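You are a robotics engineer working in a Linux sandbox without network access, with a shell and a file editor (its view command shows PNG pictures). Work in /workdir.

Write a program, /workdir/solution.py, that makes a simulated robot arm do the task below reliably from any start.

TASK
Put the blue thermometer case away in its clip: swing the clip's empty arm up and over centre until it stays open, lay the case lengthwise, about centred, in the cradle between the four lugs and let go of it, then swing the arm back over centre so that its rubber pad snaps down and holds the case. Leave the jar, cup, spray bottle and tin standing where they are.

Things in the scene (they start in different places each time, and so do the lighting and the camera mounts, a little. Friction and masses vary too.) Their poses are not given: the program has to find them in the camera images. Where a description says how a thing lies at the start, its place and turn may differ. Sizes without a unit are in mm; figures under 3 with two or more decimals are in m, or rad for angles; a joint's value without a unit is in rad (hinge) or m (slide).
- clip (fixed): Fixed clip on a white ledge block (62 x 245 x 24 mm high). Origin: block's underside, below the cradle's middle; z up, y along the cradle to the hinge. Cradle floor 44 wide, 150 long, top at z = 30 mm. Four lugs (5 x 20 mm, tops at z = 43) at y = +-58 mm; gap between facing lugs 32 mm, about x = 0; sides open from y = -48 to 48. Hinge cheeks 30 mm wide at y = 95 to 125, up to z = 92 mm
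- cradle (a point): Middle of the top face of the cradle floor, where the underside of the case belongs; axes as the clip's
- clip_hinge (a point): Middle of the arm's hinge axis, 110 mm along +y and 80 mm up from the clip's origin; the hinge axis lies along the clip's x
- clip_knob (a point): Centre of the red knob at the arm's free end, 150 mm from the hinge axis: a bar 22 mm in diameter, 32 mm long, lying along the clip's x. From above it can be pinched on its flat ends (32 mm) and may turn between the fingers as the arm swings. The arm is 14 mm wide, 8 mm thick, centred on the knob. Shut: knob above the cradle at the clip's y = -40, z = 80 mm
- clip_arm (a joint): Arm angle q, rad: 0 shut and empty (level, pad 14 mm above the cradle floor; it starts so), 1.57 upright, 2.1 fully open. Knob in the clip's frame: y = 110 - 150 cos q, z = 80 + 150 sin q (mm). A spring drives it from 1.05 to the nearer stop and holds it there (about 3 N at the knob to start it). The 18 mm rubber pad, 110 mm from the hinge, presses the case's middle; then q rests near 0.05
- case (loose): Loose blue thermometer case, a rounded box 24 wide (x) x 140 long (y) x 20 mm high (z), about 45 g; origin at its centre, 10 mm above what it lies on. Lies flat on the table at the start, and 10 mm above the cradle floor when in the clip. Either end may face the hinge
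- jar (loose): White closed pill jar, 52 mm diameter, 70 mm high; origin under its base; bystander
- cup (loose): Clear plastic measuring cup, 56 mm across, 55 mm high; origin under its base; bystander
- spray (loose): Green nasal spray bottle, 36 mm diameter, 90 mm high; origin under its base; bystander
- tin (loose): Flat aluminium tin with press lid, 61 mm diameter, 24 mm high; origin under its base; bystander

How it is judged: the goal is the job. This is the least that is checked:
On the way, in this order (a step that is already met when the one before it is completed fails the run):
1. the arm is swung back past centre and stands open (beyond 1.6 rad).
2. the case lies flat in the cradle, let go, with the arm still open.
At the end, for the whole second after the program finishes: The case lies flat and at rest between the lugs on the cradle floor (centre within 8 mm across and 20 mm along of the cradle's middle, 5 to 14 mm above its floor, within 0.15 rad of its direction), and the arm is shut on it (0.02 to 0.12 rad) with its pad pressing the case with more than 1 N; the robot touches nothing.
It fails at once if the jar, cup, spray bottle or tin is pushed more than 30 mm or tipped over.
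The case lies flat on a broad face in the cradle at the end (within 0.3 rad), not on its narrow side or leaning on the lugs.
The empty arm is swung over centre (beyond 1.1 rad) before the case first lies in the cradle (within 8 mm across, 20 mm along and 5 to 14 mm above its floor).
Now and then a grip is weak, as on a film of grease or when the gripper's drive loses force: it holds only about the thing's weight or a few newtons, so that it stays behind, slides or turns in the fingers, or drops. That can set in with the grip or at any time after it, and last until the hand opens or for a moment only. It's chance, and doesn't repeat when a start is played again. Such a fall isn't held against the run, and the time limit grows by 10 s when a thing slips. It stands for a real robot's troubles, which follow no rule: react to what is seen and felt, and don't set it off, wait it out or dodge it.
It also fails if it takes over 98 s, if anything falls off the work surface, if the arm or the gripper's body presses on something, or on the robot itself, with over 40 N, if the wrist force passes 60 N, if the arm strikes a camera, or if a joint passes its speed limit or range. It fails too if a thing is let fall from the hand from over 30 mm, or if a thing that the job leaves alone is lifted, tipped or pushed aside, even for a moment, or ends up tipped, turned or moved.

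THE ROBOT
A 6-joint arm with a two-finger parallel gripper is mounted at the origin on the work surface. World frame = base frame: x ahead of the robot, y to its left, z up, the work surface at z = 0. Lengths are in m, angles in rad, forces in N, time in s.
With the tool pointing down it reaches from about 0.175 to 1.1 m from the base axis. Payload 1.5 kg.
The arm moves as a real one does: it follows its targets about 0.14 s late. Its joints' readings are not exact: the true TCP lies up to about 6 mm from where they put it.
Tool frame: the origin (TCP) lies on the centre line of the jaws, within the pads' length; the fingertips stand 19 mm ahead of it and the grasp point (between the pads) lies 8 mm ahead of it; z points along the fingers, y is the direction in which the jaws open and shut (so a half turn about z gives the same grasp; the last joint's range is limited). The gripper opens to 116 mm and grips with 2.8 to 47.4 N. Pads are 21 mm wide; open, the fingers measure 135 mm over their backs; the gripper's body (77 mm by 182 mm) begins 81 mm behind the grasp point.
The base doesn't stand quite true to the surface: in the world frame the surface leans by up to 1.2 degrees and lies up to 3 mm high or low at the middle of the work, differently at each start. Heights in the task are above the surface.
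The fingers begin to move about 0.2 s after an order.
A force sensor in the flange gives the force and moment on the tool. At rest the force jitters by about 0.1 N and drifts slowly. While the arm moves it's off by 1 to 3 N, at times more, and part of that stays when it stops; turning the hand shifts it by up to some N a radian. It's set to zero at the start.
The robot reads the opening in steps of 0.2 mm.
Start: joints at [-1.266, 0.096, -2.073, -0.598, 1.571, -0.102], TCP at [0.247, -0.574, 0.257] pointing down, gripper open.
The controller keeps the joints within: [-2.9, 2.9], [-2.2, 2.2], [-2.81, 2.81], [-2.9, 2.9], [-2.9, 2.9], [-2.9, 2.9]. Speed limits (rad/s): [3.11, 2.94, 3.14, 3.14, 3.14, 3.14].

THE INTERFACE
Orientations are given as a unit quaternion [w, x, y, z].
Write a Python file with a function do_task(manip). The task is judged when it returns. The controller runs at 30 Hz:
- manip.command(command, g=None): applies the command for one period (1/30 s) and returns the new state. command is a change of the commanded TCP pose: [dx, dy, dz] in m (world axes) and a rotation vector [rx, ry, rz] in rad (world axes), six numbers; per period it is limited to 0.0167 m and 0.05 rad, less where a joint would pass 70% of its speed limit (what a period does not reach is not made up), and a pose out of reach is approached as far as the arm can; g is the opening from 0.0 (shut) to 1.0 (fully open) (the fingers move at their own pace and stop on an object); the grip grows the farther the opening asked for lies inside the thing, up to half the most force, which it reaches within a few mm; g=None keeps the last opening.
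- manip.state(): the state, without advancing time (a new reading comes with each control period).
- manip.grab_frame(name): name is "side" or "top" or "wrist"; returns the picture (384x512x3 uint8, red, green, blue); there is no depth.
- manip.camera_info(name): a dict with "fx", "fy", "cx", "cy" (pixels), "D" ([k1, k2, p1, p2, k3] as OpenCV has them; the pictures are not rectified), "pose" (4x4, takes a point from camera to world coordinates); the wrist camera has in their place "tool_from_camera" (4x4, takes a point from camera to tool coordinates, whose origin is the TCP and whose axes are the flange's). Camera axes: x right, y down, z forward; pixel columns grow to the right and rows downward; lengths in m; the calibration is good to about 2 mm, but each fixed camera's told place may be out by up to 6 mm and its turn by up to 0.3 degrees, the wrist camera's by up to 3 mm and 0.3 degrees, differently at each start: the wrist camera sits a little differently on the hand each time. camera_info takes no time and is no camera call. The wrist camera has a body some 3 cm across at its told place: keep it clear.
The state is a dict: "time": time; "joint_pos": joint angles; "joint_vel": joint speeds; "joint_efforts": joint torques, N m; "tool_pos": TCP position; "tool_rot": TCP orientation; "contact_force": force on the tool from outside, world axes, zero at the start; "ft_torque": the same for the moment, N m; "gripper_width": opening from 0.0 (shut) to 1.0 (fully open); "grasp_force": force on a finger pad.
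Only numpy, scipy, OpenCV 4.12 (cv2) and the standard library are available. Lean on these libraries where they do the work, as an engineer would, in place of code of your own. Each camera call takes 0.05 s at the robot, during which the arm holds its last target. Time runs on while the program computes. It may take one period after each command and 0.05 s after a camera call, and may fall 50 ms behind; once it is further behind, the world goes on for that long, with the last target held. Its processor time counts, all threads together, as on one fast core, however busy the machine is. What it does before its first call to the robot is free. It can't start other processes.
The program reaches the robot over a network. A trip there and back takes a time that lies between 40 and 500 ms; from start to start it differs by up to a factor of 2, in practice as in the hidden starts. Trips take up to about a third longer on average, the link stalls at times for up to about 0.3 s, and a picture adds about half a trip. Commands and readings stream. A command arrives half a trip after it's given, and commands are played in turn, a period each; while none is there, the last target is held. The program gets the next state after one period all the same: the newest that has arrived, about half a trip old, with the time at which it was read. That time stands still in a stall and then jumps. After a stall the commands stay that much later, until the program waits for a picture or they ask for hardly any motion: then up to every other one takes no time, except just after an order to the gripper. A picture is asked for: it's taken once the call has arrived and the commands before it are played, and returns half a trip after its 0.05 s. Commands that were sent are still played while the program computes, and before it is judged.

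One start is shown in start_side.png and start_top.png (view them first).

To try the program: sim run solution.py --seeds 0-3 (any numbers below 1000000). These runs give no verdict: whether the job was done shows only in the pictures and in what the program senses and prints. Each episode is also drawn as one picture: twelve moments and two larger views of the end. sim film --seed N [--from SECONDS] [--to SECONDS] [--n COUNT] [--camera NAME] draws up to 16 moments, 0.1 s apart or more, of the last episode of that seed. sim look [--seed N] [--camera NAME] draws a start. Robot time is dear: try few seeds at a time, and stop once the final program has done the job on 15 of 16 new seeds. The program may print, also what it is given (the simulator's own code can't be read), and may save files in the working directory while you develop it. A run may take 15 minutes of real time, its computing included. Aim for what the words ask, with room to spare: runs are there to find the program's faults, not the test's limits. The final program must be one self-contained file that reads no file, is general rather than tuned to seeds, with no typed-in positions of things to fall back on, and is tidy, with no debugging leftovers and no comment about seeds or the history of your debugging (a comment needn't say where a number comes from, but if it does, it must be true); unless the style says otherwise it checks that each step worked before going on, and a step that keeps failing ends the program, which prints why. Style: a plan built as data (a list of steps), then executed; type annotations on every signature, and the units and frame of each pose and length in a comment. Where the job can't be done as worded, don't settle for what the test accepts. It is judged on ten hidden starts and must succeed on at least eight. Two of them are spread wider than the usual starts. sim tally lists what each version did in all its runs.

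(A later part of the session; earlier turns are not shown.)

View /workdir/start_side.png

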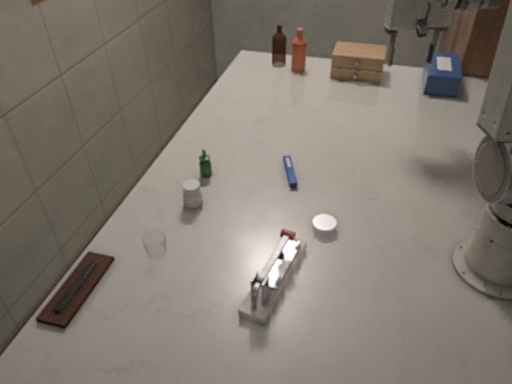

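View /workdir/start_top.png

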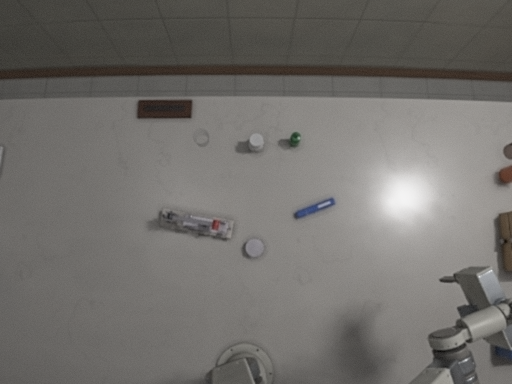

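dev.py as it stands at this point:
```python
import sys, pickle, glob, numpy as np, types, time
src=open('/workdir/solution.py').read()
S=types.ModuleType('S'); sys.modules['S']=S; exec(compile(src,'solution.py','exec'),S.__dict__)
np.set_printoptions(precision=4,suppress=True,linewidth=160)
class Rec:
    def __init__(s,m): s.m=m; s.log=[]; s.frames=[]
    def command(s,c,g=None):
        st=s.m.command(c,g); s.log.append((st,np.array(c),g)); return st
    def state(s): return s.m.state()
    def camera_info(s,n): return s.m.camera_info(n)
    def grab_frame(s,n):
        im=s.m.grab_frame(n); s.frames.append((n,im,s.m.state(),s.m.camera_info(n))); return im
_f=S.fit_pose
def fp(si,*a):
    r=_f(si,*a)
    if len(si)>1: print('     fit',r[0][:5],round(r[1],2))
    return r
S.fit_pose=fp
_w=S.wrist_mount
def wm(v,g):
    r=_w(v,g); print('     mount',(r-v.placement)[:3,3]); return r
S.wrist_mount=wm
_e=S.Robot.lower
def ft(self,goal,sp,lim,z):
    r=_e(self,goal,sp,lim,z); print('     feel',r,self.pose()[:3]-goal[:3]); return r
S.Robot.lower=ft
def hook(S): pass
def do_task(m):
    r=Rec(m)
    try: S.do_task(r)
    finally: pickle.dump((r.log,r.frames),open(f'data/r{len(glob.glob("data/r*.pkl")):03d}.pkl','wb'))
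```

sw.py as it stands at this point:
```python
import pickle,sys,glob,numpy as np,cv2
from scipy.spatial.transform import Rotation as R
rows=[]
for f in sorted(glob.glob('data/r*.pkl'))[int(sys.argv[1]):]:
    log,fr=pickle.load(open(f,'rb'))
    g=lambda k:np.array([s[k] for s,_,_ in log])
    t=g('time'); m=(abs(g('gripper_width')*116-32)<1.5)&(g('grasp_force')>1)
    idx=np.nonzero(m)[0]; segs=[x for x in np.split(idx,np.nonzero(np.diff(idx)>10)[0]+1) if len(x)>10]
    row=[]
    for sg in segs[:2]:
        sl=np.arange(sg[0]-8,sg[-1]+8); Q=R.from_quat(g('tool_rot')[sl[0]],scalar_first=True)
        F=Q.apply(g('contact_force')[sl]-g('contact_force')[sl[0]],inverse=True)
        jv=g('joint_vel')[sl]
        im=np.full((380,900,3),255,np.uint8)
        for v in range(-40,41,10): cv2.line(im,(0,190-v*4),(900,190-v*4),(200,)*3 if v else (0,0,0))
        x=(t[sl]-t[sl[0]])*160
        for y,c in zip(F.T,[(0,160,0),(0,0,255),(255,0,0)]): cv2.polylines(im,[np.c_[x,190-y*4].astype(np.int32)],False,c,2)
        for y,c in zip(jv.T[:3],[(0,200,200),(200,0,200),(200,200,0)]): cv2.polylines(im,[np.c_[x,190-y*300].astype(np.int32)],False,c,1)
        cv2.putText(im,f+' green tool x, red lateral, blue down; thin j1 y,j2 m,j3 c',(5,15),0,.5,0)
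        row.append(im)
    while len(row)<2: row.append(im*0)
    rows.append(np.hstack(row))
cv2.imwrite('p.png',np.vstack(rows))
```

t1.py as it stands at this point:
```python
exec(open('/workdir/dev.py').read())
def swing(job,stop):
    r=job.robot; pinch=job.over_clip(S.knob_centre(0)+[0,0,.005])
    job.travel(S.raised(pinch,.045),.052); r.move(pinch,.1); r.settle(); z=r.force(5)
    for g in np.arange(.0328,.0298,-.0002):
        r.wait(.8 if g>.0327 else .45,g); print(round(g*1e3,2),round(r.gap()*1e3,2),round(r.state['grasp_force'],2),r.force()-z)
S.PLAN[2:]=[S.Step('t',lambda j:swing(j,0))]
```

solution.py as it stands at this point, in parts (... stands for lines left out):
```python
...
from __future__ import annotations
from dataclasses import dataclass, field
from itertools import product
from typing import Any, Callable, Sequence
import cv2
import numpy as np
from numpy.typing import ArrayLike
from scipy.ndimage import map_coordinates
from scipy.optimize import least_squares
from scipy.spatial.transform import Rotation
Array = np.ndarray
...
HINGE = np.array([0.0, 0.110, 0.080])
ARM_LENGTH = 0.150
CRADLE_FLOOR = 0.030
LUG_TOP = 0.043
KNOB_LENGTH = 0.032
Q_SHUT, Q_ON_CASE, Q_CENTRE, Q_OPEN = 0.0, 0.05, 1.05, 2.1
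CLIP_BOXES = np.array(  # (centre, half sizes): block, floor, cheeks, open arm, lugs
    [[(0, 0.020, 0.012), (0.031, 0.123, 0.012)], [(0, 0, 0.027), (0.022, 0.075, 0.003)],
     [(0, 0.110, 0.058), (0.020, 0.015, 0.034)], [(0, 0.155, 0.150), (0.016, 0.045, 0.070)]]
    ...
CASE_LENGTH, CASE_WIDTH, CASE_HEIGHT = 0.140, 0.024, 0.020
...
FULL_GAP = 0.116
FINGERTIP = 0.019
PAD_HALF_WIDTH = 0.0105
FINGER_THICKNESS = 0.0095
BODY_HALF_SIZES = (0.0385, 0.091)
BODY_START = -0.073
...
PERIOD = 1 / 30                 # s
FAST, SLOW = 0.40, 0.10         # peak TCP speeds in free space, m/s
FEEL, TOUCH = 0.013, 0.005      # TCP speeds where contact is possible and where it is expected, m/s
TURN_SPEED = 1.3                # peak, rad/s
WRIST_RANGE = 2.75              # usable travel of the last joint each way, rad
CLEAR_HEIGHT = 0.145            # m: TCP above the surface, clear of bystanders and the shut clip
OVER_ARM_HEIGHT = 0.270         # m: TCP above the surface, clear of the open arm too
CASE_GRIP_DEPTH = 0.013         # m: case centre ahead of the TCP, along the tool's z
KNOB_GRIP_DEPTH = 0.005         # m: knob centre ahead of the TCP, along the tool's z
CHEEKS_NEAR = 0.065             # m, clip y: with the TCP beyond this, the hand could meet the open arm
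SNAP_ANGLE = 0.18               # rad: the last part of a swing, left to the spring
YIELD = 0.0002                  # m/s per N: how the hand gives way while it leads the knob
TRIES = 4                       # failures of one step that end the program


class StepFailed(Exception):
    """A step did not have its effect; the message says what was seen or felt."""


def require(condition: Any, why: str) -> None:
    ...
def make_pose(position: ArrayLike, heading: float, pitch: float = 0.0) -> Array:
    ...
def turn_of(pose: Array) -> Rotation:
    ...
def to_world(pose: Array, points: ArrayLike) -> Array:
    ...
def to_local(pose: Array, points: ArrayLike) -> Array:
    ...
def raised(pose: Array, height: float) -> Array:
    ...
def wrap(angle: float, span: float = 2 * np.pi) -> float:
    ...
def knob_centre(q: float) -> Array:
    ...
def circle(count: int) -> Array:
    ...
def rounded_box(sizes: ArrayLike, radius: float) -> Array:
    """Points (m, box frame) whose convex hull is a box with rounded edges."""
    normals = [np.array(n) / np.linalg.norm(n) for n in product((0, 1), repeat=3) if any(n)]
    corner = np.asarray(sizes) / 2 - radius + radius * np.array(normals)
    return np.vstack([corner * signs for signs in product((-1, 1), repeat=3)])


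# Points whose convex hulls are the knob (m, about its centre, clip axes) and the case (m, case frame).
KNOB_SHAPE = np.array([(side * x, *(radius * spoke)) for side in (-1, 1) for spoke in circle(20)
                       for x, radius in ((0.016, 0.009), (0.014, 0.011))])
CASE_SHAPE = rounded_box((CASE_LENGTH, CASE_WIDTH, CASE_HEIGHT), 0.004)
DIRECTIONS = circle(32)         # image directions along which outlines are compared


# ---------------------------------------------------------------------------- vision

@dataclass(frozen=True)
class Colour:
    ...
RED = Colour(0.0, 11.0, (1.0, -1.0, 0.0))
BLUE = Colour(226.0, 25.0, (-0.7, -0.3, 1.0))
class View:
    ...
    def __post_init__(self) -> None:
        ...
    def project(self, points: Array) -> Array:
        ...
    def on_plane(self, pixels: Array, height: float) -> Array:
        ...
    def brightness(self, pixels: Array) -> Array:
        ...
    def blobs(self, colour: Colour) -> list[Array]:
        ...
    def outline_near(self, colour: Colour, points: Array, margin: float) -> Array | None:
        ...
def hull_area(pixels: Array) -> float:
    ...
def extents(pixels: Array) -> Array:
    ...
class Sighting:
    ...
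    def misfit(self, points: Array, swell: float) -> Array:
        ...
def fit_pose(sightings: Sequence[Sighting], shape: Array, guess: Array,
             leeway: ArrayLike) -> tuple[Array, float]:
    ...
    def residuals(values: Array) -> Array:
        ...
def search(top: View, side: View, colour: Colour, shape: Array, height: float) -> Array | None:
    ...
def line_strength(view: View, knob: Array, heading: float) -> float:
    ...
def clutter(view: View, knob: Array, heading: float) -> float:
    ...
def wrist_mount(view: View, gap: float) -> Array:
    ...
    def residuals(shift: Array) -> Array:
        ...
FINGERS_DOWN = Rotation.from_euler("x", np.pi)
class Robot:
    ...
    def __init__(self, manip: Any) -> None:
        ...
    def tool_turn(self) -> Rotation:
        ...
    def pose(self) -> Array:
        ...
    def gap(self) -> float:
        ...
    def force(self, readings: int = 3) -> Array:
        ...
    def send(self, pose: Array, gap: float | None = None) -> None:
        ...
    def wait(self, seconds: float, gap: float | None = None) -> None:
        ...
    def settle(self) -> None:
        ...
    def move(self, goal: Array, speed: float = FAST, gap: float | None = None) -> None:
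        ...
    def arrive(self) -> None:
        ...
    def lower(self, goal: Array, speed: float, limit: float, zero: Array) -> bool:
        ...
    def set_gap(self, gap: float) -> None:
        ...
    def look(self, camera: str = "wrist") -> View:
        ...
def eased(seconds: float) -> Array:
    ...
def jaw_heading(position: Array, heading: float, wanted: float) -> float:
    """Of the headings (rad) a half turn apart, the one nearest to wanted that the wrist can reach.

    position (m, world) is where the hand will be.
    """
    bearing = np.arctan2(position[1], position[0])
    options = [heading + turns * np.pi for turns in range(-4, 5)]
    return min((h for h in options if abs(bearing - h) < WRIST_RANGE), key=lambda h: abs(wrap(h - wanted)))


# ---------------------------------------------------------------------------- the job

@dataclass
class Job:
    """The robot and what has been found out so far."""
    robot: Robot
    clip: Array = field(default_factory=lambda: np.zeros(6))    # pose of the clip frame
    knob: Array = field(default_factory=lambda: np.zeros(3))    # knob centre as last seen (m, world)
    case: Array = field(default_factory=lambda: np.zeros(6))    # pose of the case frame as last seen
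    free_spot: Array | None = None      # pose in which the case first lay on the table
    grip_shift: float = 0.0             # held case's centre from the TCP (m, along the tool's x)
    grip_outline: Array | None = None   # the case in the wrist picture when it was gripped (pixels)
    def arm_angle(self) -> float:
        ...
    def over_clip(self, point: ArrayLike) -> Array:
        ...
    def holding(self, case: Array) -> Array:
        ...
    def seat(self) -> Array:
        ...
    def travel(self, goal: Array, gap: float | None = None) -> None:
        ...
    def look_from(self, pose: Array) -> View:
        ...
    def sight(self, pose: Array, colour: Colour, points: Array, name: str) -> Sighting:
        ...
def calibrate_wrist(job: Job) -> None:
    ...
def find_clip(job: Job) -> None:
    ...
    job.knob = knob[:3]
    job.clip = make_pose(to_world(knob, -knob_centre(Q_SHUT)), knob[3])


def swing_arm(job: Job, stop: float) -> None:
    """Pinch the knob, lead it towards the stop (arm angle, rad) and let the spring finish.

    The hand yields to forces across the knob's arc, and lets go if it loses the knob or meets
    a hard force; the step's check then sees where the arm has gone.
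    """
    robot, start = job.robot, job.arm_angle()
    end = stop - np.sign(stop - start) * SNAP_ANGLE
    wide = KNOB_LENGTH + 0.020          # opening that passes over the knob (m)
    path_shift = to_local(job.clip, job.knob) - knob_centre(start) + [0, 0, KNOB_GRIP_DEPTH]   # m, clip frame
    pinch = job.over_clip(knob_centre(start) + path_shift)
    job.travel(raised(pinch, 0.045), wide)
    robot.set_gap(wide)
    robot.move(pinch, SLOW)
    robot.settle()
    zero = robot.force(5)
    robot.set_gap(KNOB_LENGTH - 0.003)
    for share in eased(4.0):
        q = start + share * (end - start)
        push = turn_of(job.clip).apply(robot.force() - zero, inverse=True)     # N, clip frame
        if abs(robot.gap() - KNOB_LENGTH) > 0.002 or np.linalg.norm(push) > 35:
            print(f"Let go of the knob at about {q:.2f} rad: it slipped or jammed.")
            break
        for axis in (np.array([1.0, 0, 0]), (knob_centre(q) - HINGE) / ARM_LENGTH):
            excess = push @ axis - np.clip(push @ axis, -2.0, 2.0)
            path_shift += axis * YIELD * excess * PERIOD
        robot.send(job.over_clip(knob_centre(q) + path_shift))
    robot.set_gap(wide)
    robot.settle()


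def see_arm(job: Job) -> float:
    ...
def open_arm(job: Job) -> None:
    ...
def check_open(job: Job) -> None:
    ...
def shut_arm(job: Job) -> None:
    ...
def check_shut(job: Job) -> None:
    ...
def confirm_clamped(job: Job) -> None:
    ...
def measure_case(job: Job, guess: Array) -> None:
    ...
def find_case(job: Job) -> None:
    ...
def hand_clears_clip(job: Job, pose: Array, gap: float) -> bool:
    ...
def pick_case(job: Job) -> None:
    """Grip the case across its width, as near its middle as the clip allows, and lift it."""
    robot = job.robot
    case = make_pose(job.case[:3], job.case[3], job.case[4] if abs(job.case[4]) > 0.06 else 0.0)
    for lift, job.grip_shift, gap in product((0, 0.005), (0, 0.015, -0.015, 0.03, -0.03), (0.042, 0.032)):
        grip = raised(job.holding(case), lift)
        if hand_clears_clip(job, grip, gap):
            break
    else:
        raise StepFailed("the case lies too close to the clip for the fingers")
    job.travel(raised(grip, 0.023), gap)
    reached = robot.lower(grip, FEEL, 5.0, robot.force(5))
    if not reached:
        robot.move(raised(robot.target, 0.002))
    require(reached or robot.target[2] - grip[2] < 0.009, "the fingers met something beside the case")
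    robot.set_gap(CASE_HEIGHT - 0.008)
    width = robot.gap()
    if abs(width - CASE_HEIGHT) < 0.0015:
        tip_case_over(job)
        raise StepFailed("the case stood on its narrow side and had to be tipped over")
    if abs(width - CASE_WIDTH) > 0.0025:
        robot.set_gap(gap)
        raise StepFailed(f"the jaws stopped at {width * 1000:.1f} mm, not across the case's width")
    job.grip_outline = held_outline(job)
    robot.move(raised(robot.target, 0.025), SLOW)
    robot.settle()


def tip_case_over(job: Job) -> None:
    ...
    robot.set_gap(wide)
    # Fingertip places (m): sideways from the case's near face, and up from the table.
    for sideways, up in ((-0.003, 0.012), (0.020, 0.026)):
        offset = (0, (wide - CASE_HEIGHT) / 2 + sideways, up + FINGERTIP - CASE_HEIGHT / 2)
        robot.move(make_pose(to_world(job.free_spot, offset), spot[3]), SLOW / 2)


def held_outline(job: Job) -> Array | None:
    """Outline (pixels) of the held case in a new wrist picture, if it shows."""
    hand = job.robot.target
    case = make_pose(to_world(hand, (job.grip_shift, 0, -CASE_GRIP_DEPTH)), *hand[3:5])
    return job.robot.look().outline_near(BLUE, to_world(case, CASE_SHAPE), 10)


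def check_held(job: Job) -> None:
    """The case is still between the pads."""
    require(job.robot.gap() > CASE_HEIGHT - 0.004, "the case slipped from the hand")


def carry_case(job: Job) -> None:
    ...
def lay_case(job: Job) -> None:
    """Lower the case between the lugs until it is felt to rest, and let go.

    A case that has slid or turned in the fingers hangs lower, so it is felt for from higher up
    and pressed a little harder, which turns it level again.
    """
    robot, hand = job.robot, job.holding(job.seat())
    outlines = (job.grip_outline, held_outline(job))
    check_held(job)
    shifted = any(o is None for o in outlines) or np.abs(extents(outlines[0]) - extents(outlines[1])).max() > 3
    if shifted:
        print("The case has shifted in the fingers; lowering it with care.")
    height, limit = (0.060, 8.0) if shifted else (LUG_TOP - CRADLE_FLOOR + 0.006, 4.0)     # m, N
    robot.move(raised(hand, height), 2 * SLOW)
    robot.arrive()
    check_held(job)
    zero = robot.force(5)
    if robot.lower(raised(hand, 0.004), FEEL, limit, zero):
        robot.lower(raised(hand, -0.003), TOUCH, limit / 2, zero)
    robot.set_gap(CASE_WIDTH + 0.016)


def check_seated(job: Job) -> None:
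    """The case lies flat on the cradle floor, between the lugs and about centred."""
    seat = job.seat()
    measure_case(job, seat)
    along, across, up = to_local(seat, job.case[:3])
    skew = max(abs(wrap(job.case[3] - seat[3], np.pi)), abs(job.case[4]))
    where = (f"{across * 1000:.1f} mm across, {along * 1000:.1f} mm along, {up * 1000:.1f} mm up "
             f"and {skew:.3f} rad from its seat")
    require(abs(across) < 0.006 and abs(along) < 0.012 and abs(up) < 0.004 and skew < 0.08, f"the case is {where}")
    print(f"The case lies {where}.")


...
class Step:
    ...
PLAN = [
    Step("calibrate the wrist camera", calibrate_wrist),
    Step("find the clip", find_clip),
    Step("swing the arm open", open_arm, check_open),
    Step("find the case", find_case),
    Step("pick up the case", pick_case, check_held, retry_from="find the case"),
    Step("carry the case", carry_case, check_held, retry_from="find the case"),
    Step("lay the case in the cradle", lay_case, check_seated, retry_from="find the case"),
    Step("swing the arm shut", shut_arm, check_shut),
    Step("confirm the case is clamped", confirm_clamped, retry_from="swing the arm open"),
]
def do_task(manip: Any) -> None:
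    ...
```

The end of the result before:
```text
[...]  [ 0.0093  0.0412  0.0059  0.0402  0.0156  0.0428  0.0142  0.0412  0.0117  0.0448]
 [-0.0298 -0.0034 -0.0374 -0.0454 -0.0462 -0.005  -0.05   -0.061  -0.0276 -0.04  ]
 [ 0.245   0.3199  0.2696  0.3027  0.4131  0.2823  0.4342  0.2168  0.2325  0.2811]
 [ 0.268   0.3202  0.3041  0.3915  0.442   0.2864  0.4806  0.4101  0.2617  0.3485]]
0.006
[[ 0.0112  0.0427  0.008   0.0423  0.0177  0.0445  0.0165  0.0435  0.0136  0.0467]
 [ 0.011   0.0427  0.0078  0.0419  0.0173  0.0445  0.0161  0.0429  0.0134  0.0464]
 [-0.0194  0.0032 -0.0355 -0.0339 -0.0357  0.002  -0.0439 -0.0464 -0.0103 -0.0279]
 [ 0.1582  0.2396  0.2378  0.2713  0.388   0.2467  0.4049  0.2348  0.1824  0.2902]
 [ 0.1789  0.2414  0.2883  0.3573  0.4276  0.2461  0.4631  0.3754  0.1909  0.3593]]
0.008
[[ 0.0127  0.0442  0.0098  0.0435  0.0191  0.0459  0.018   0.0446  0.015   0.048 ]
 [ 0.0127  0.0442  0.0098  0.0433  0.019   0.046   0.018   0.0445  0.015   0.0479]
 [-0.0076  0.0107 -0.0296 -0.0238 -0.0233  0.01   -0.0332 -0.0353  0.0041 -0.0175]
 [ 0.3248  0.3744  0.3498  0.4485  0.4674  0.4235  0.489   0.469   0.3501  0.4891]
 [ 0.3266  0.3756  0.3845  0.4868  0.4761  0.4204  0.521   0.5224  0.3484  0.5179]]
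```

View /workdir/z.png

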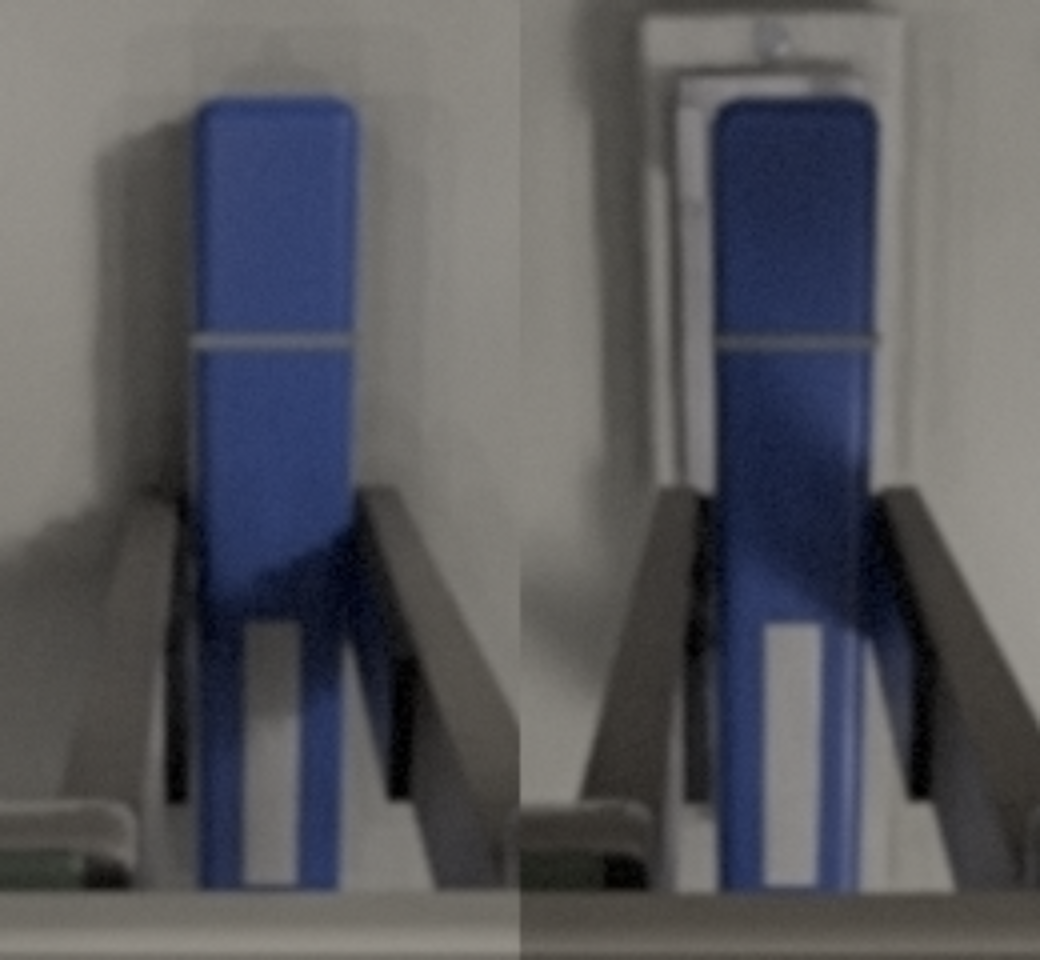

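```bash
cd /workdir; python3 - <<'E'
s=open('solution.py').read()
def rep(a,b,n=1):
    global s
    assert s.count(a)==n,(a,s.count(a)); s=s.replace(a,b)
rep("CASE_HEIGHT), 0.004)","CASE_HEIGHT), 0.0055)")
a=s.index("    robot.set_gap(KNOB_LENGTH - 0.003)"); b=s.index("    robot.set_gap(wide)\n    robot.settle()")
s=s[:a]+'''    gap = KNOB_LENGTH - 0.0003
    robot.set_gap(gap)
    robot.wait(0.2)
    slack = 0                           # periods in a row without a grip
    for share in eased(SWING_TIME):
        q = start + share * (end - start)
        grip = robot.state["grasp_force"]
        push = turn_of(job.clip).apply(robot.force() - zero, inverse=True)     # N, clip frame
        slack = slack + 1 if grip < 1.0 else 0
        if slack > 4 or np.linalg.norm(push) > 40:
            print(f"Let go of the knob at about {q:.2f} rad: it {'slipped' if slack else 'jammed'}.")
            break
        for axis in (np.array([1.0, 0, 0]), (knob_centre(q) - HINGE) / ARM_LENGTH):
            excess = push @ axis - np.clip(push @ axis, -YIELD_FORCE, YIELD_FORCE)
            path_shift += axis * YIELD * excess * PERIOD
        gap = np.clip(gap + PINCH_GAIN * (grip - PINCH_FORCE) * PERIOD, KNOB_LENGTH - 0.001, KNOB_LENGTH - 0.0002)
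        robot.send(job.over_clip(knob_centre(q) + path_shift), gap)
'''+s[b:]
rep('''    The hand yields to forces across the knob's arc, and lets go if it loses the knob or meets
    a hard force; the step's check then sees where the arm has gone.''','''    The pinch is light, so that the knob can turn in it. The hand yields to forces across the arc,
    and lets go if it loses the knob or meets a hard force; the step's check sees where the arm went.''')
rep('''YIELD = 0.0002                  # m/s per N: how the hand gives way while it leads the knob
''','''SWING_TIME = 4.5                # s
PINCH_FORCE = 10.0              # N on each pad while leading the knob
PINCH_GAIN = 0.00003            # m/s of opening per N of error in that force
YIELD_FORCE = 4.0               # N across the arc above which the hand gives way
YIELD = 0.00015                 # m/s per N: how fast it does
''')
rep('''    outlines = (job.grip_outline, held_outline(job))
    check_held(job)
    shifted = any(o is None for o in outlines) or np.abs(extents(outlines[0]) - extents(outlines[1])).max() > 3
''','''    shifted = not np.all(np.abs(held_end(job) - job.gripped_end) < 3)
    check_held(job)
''')
a=s.index("def held_outline"); b=s.index("def check_held")
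s=s[:a]+'''def held_end(job: Job) -> Array:
    """Extents (pixels) of the held case's end in a new wrist picture; NaN if it does not show.

    Only the directions up the picture count: lower down, the pads mirror the blue.
    """
    hand, upward = job.robot.target, DIRECTIONS[:, 1] < -0.15
    case = make_pose(to_world(hand, (job.grip_shift, 0, -CASE_GRIP_DEPTH)), *hand[3:5])
    outline = job.robot.look().outline_near(BLUE, to_world(case, CASE_SHAPE), 10)
    return np.full(upward.sum(), np.nan) if outline is None else extents(outline)[upward]


'''+s[b:]
rep("job.grip_outline = held_outline(job)","job.gripped_end = held_end(job)")
rep("    grip_outline: Array | None = None   # the case in the wrist picture when it was gripped (pixels)","    gripped_end: Array | None = None    # the case's end in the wrist picture when it was gripped (pixels)")
rep("abs(job.case[4]) > 0.06","abs(job.case[4]) > LEVEL")
rep("TRIES = 4  ","LEVEL = 0.10                    # rad: a measured pitch of the case below this counts as level\nTRIES = 4  ")
rep("skew = max(abs(wrap(job.case[3] - seat[3], np.pi)), abs(job.case[4]))","skew, pitch = wrap(job.case[3] - seat[3], np.pi), job.case[4]")
rep('''{up * 1000:.1f} mm up "
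             f"and {skew:.3f} rad from its seat")
    require(abs(across) < 0.006 and abs(along) < 0.012 and abs(up) < 0.004 and skew < 0.08, f"the case is {where}")''',
'''{up * 1000:.1f} mm up, "
             f"{skew:.3f} rad askew and {pitch:.3f} rad pitched from its seat")
    require(np.all(np.abs([across, along, up, skew, pitch]) < [0.006, 0.012, 0.004, 0.08, LEVEL]),
            f"the case is {where}")''')
open('solution.py','w').write(s)
E
sim run dev.py --seeds 1,3,5,6 | grep -v -e fit -e mount; python3 sw.py -4
```

View /workdir/p.png

```text
seed 1: ran (53.15 s, 0.25 s of it while the program computed)
  peaks (forces smoothed over 0.04 s; joint_speed as a share of its limit): {'wrist_N': 27.11, 'joint_speed': 0.28}
  printed:
      0.1 s  done: calibrate the wrist camera
      5.5 s  done: find the clip
     17.4 s  done: swing the arm open
     22.9 s  done: find the case
         feel True [-0.0021  0.0015 -0.0001]
     28.9 s  done: pick up the case
     31.8 s  done: carry the case
         feel True [-0.0012  0.0007 -0.0002]
         feel False [-0.0007 -0.0002  0.0041]
    The case lies -0.2 mm across, 0.8 mm along, 1.3 mm up, -0.002 rad askew and -0.048 rad pitched from its seat.
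     39.2 s  done: lay the case in the cradle
     51.8 s  done: swing the arm shut
    The arm rests on the case at 0.057 rad.
     51.8 s  done: confirm the case is clamped
seed 3: ran (59.97 s, 0.21 s of it while the program computed)
  peaks (forces smoothed over 0.04 s; joint_speed as a share of its limit): {'wrist_N': 17.42, 'joint_speed': 0.34}
  printed:
      0.1 s  done: calibrate the wrist camera
      4.5 s  done: find the clip
     16.1 s  done: swing the arm open
     20.9 s  done: find the case
         feel True [-0.0011  0.0008 -0.0011]
     26.9 s  failed: pick up the case: the case slipped from the hand
     31.2 s  done: find the case
         feel True [-0.0012  0.0007 -0.0011]
     37.2 s  done: pick up the case
     39.6 s  done: carry the case
         feel True [-0.001   0.0007 -0.0004]
         feel False [-0.0007  0.0006  0.0041]
    The case lies 0.0 mm across, -0.6 mm along, 0.0 mm up, 0.005 rad askew and -0.031 rad pitched from its seat.
     46.5 s  done: lay the case in the cradle
     58.5 s  done: swing the arm shut
    The arm rests on the case at 0.059 rad.
     58.5 s  done: confirm the case is clamped
seed 5: ran (52.26 s, 0.27 s of it while the program computed)
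  peaks (forces smoothed over 0.04 s; joint_speed as a share of its limit): {'wrist_N': 16.97, 'joint_speed': 0.34}
  printed:
      0.1 s  done: calibrate the wrist camera
      5.1 s  done: find the clip
     16.9 s  done: swing the arm open
     22.2 s  done: find the case
         feel True [-0.0007  0.0014 -0.0007]
     28.4 s  done: pick up the case
     30.9 s  done: carry the case
         feel True [-0.0015  0.0005 -0.0007]
         feel False [-0.0013 -0.0002  0.0027]
    The case lies -0.7 mm across, 0.3 mm along, -1.0 mm up, -0.005 rad askew and -0.003 rad pitched from its seat.
     38.6 s  done: lay the case in the cradle
     50.8 s  done: swing the arm shut
    The arm rests on the case at 0.055 rad.
     50.8 s  done: confirm the case is clamped
seed 6: ran (51.13 s, 0.25 s of it while the program computed)
  peaks (forces smoothed over 0.04 s; joint_speed as a share of its limit): {'wrist_N': 15.69, 'joint_speed': 0.34}
  printed:
      0.1 s  done: calibrate the wrist camera
      5.0 s  done: find the clip
     16.8 s  done: swing the arm open
     21.7 s  done: find the case
         feel True [ 0.0002  0.0004 -0.0013]
     27.5 s  done: pick up the case
     29.7 s  done: carry the case
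         feel True [-0.0011  0.0006 -0.0005]
         feel False [-0.0009  0.0007  0.0024]
    The case lies -0.7 mm across, -0.5 mm along, 0.3 mm up, 0.004 rad askew and -0.020 rad pitched from its seat.
     37.3 s  done: lay the case in the cradle
     49.7 s  done: swing the arm shut
    The arm rests on the case at 0.051 rad.
     49.7 s  done: confirm the case is clamped
seed 1 drawn, picture: /workdir/pics/film_14_1.png
seed 3 drawn, picture: /workdir/pics/film_14_3.png
seed 5 drawn, picture: /workdir/pics/film_14_5.png
seed 6 drawn, picture: /workdir/pics/film_14_6.png
4 run
```

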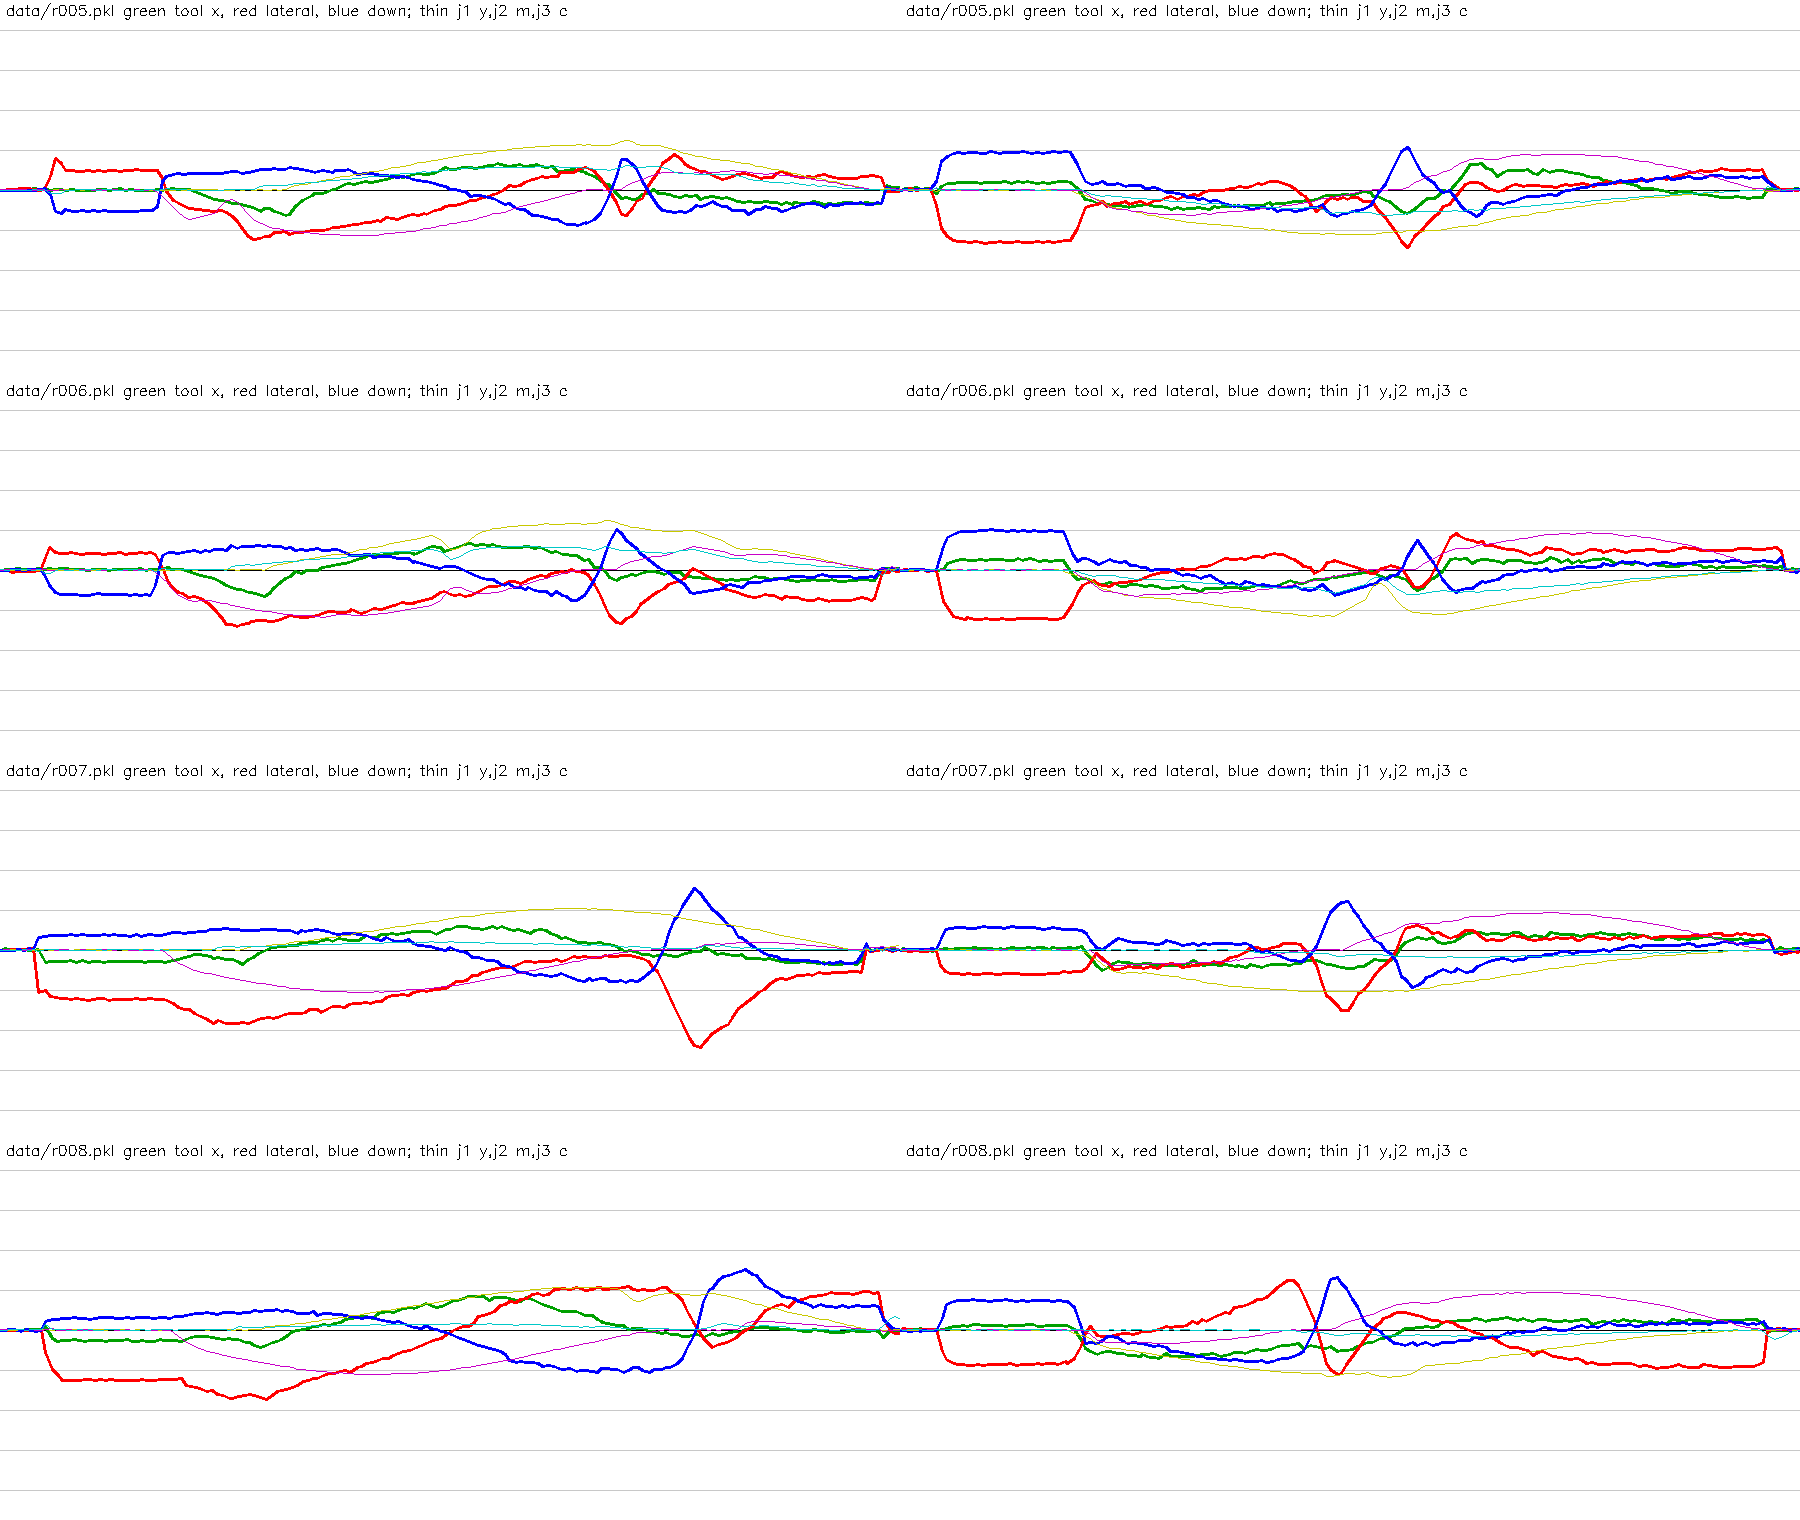

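```bash
cd /workdir; cat > inj.py <<'E'
exec(open('/workdir/dev.py').read())
_send=S.Robot.send
class I: cond=None; left=0; gap=0
def send(self,pose,gap=None):
    if I.cond and I.cond(self): I.cond=None; I.left=I.n; print('   INJECT',self.state['time'],pose[:3])
    if I.left: I.left-=1; gap=I.gap if I.left else I.after
    _send(self,pose,gap)
S.Robot.send=send
def once(name,f):
    i=[s.name for s in S.PLAN].index(name); st=S.PLAN[i]; done=[]
    def act(job):
        if not done: done.append(1); f(job)
        st.action(job)
    S.PLAN[i]=S.Step(st.name,act,st.check,st.retry_from)
def arm(cond,gap,after,n): I.cond,I.gap,I.after,I.n=cond,gap,after,n
def q(job,r):
    _,y,z=S.to_local(job.clip,r.target[:3])-S.HINGE; return np.arctan2(z,-y)
E
cat > t2.py <<'E'
exec(open('/workdir/inj.py').read())
once("swing the arm open",lambda j:arm(lambda r:r.state['grasp_force']>3 and q(j,r)>.6,.036,.0317,10))
once("swing the arm shut",lambda j:arm(lambda r:r.state['grasp_force']>3 and q(j,r)<1.6,.036,.0317,10))
E
cat > t3.py <<'E'
exec(open('/workdir/inj.py').read())
def flip(job):
    r=job.robot; c=job.case; wide=.07
    P=lambda s,u:S.make_pose(S.to_world(S.make_pose(c[:3],c[3]),(0,(wide-.024)/2+s,u+.019-.01)),c[3])
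    job.travel(P(-.003,.010),wide); r.move(P(.025,.031),.05); r.settle(); S.find_case(job)
once("pick up the case",flip)
E
cat > t4.py <<'E'
exec(open('/workdir/inj.py').read())
once("carry the case",lambda j:arm(lambda r:np.linalg.norm(r.target[:2]-j.clip[:2])<.09,.03,.012,8))
E
for t in "t2.py --seeds 7" "t3.py --seeds 8" "t4.py --seeds 9,10"; do sim run $t | grep -v -e mount; done
```

```text
seed 7: stopped at 44.22 s: the force at the wrist passed 60 N (44.22 s, 0.17 s of it while the program computed)
  peaks (forces smoothed over 0.04 s; joint_speed as a share of its limit): {'wrist_N': 60.69, 'joint_speed': 0.41}
  printed:
      0.1 s  done: calibrate the wrist camera
         fit [ 0.488   0.0953  0.0849 -0.2074  0.    ] 0.38
         fit [ 0.488   0.0953  0.085  -0.1924  0.    ] 0.39
      5.2 s  done: find the clip
       INJECT 10.5333 [0.4934 0.1218 0.1755]
    Let go of the knob at about 0.90 rad: it slipped.
         fit [ 0.4879  0.0954  0.084  -0.1924  0.    ] 0.5
     14.3 s  failed: swing the arm open: the arm stands at -0.01 rad, not open
         fit [ 0.529   0.3143  0.221  -0.1924  0.    ] 0.37
     25.8 s  done: swing the arm open
         fit [ 0.483  -0.2734  0.011  -1.21   -0.0275] 0.37
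     30.9 s  done: find the case
         feel True [-0.0012  0.0006 -0.0011]
     36.9 s  done: pick up the case
     39.6 s  done: carry the case
         feel True [-0.0013  0.0004 -0.0005]
         feel False [-0.0012 -0.0004  0.0014]
seed 7 drawn, picture: /workdir/pics/film_15_7.png
1 run
seed 8: ran (62.45 s, 0.21 s of it while the program computed)
  peaks (forces smoothed over 0.04 s; joint_speed as a share of its limit): {'wrist_N': 17.64, 'joint_speed': 0.61}
  printed:
      0.2 s  done: calibrate the wrist camera
         fit [0.4538 0.0269 0.0819 0.1881 0.    ] 0.48
         fit [0.4538 0.0269 0.0817 0.2041 0.    ] 0.48
      5.2 s  done: find the clip
         fit [0.4087 0.2495 0.2109 0.2041 0.    ] 0.34
     17.4 s  done: swing the arm open
         fit [ 0.4952 -0.3466  0.0147  0.165  -0.0359] 0.31
     22.9 s  done: find the case
         fit [ 0.4945 -0.3388  0.0131  0.163  -0.01  ] 0.18
         feel True [-0.002   0.0013 -0.0014]
     36.8 s  done: pick up the case
     39.8 s  done: carry the case
         feel True [-0.0014 -0.0001 -0.0018]
         feel False [-0.0002 -0.0001  0.0008]
         fit [ 0.4474  0.0642  0.0398 -1.3673 -0.0036] 0.26
    The case lies 1.2 mm across, 2.2 mm along, -1.9 mm up, -0.001 rad askew and -0.004 rad pitched from its seat.
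     48.1 s  done: lay the case in the cradle
         fit [0.4538 0.0271 0.0901 0.2041 0.    ] 0.43
     61.0 s  done: swing the arm shut
    The arm rests on the case at 0.055 rad.
     61.0 s  done: confirm the case is clamped
seed 8 drawn, picture: /workdir/pics/film_16_8.png
1 run
seed 9: ran (95.21 s, 0.4 s of it while the program computed)
  peaks (forces smoothed over 0.04 s; joint_speed as a share of its limit): {'wrist_N': 24.19, 'joint_speed': 0.41}
  printed:
      0.1 s  done: calibrate the wrist camera
         fit [ 0.6701 -0.0904  0.0812  0.1797  0.    ] 0.35
         fit [ 0.6701 -0.0904  0.0812  0.1977  0.    ] 0.39
      4.6 s  done: find the clip
         fit [0.628  0.1332 0.2102 0.1977 0.    ] 0.58
     16.2 s  done: swing the arm open
         fit [ 0.5113 -0.1836  0.016  -1.1831 -0.061 ] 0.36
     20.4 s  done: find the case
         feel True [-0.002   0.0007 -0.0012]
     26.2 s  done: pick up the case
       INJECT 27.3667 [ 0.6075 -0.0992  0.1462]
     28.2 s  failed: carry the case: the case slipped from the hand
     32.8 s  failed: find the case: the wrist camera does not see the case where it was expected
         fit [ 0.5727 -0.0882  0.019  -1.4035 -0.0029] 0.47
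     38.3 s  done: find the case
         feel True [-0.0026  0.0012 -0.0012]
         feel False [-0.0019 -0.0001  0.0037]
     49.0 s  failed: pick up the case: the case stood on its narrow side and had to be tipped over
     53.6 s  failed: find the case: the wrist camera does not see the case where it was expected
         fit [ 0.5251 -0.1795  0.0206 -1.1839 -0.0001] 0.47
     58.8 s  done: find the case
         feel True [-0.0022  0.0013 -0.0015]
         feel False [-0.0003 -0.      0.004 ]
     69.2 s  failed: pick up the case: the case stood on its narrow side and had to be tipped over
     74.0 s  failed: find the case: the wrist camera does not see the case where it was expected
         fit [ 0.5265 -0.1808  0.0205 -1.1836  0.0022] 0.45
     78.9 s  done: find the case
         feel True [-0.0024  0.0014 -0.0016]
         feel False [ 0.0003 -0.0003  0.0039]
     89.1 s  failed: pick up the case: the case stood on its narrow side and had to be tipped over
     93.8 s  failed: find the case: the wrist camera does not see the case where it was expected
    Giving up: 'find the case' failed 4 times; the last time, the wrist camera does not see the case where it was expected.
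seed 10: ran (86.96 s, 0.47 s of it while the program computed)
  peaks (forces smoothed over 0.04 s; joint_speed as a share of its limit): {'wrist_N': 19.18, 'joint_speed': 0.6}
  printed:
      0.2 s  done: calibrate the wrist camera
         fit [ 0.5308 -0.0546  0.0841 -0.2711  0.    ] 0.43
         fit [ 0.5308 -0.0546  0.084  -0.2401  0.    ] 0.48
      5.1 s  done: find the clip
         fit [ 0.5866  0.1632  0.217  -0.2401  0.    ] 0.41
     17.1 s  done: swing the arm open
         fit [ 0.4552 -0.3644  0.0136 -0.4748 -0.011 ] 0.16
     22.1 s  done: find the case
         feel True [-0.0018  0.002   0.    ]
     28.2 s  failed: pick up the case: the case slipped from the hand
     33.1 s  failed: find the case: the wrist camera does not see the case where it was expected
         fit [ 0.4554 -0.3657  0.0132 -0.4768 -0.0141] 0.15
     38.7 s  done: find the case
         feel True [-0.0012  0.0017 -0.0012]
     44.6 s  done: pick up the case
       INJECT 46.3167 [ 0.5222 -0.0904  0.149 ]
     47.4 s  failed: carry the case: the case slipped from the hand
     52.3 s  failed: find the case: the wrist camera does not see the case where it was expected
         fit [ 0.5418 -0.0378  0.0451 -1.9258 -0.0236] 0.2
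     58.0 s  done: find the case
         feel True [-0.0004  0.0006 -0.001 ]
     63.9 s  done: pick up the case
     65.3 s  done: carry the case
         feel True [ 0.0001 -0.0011 -0.0006]
         feel False [ 0.0005 -0.0012  0.0029]
         fit [ 0.542  -0.0176  0.0444 -1.8125 -0.0322] 0.25
    The case lies 2.1 mm across, 1.4 mm along, 0.4 mm up, -0.002 rad askew and -0.032 rad pitched from its seat.
     72.9 s  done: lay the case in the cradle
         fit [ 0.5311 -0.0544  0.0922 -0.2401  0.    ] 0.41
     85.5 s  done: swing the arm shut
    The arm rests on the case at 0.055 rad.
     85.5 s  done: confirm the case is clamped
seed 9 drawn, picture: /workdir/pics/film_18_9.png
seed 10 drawn, picture: /workdir/pics/film_18_10.png
2 run
```

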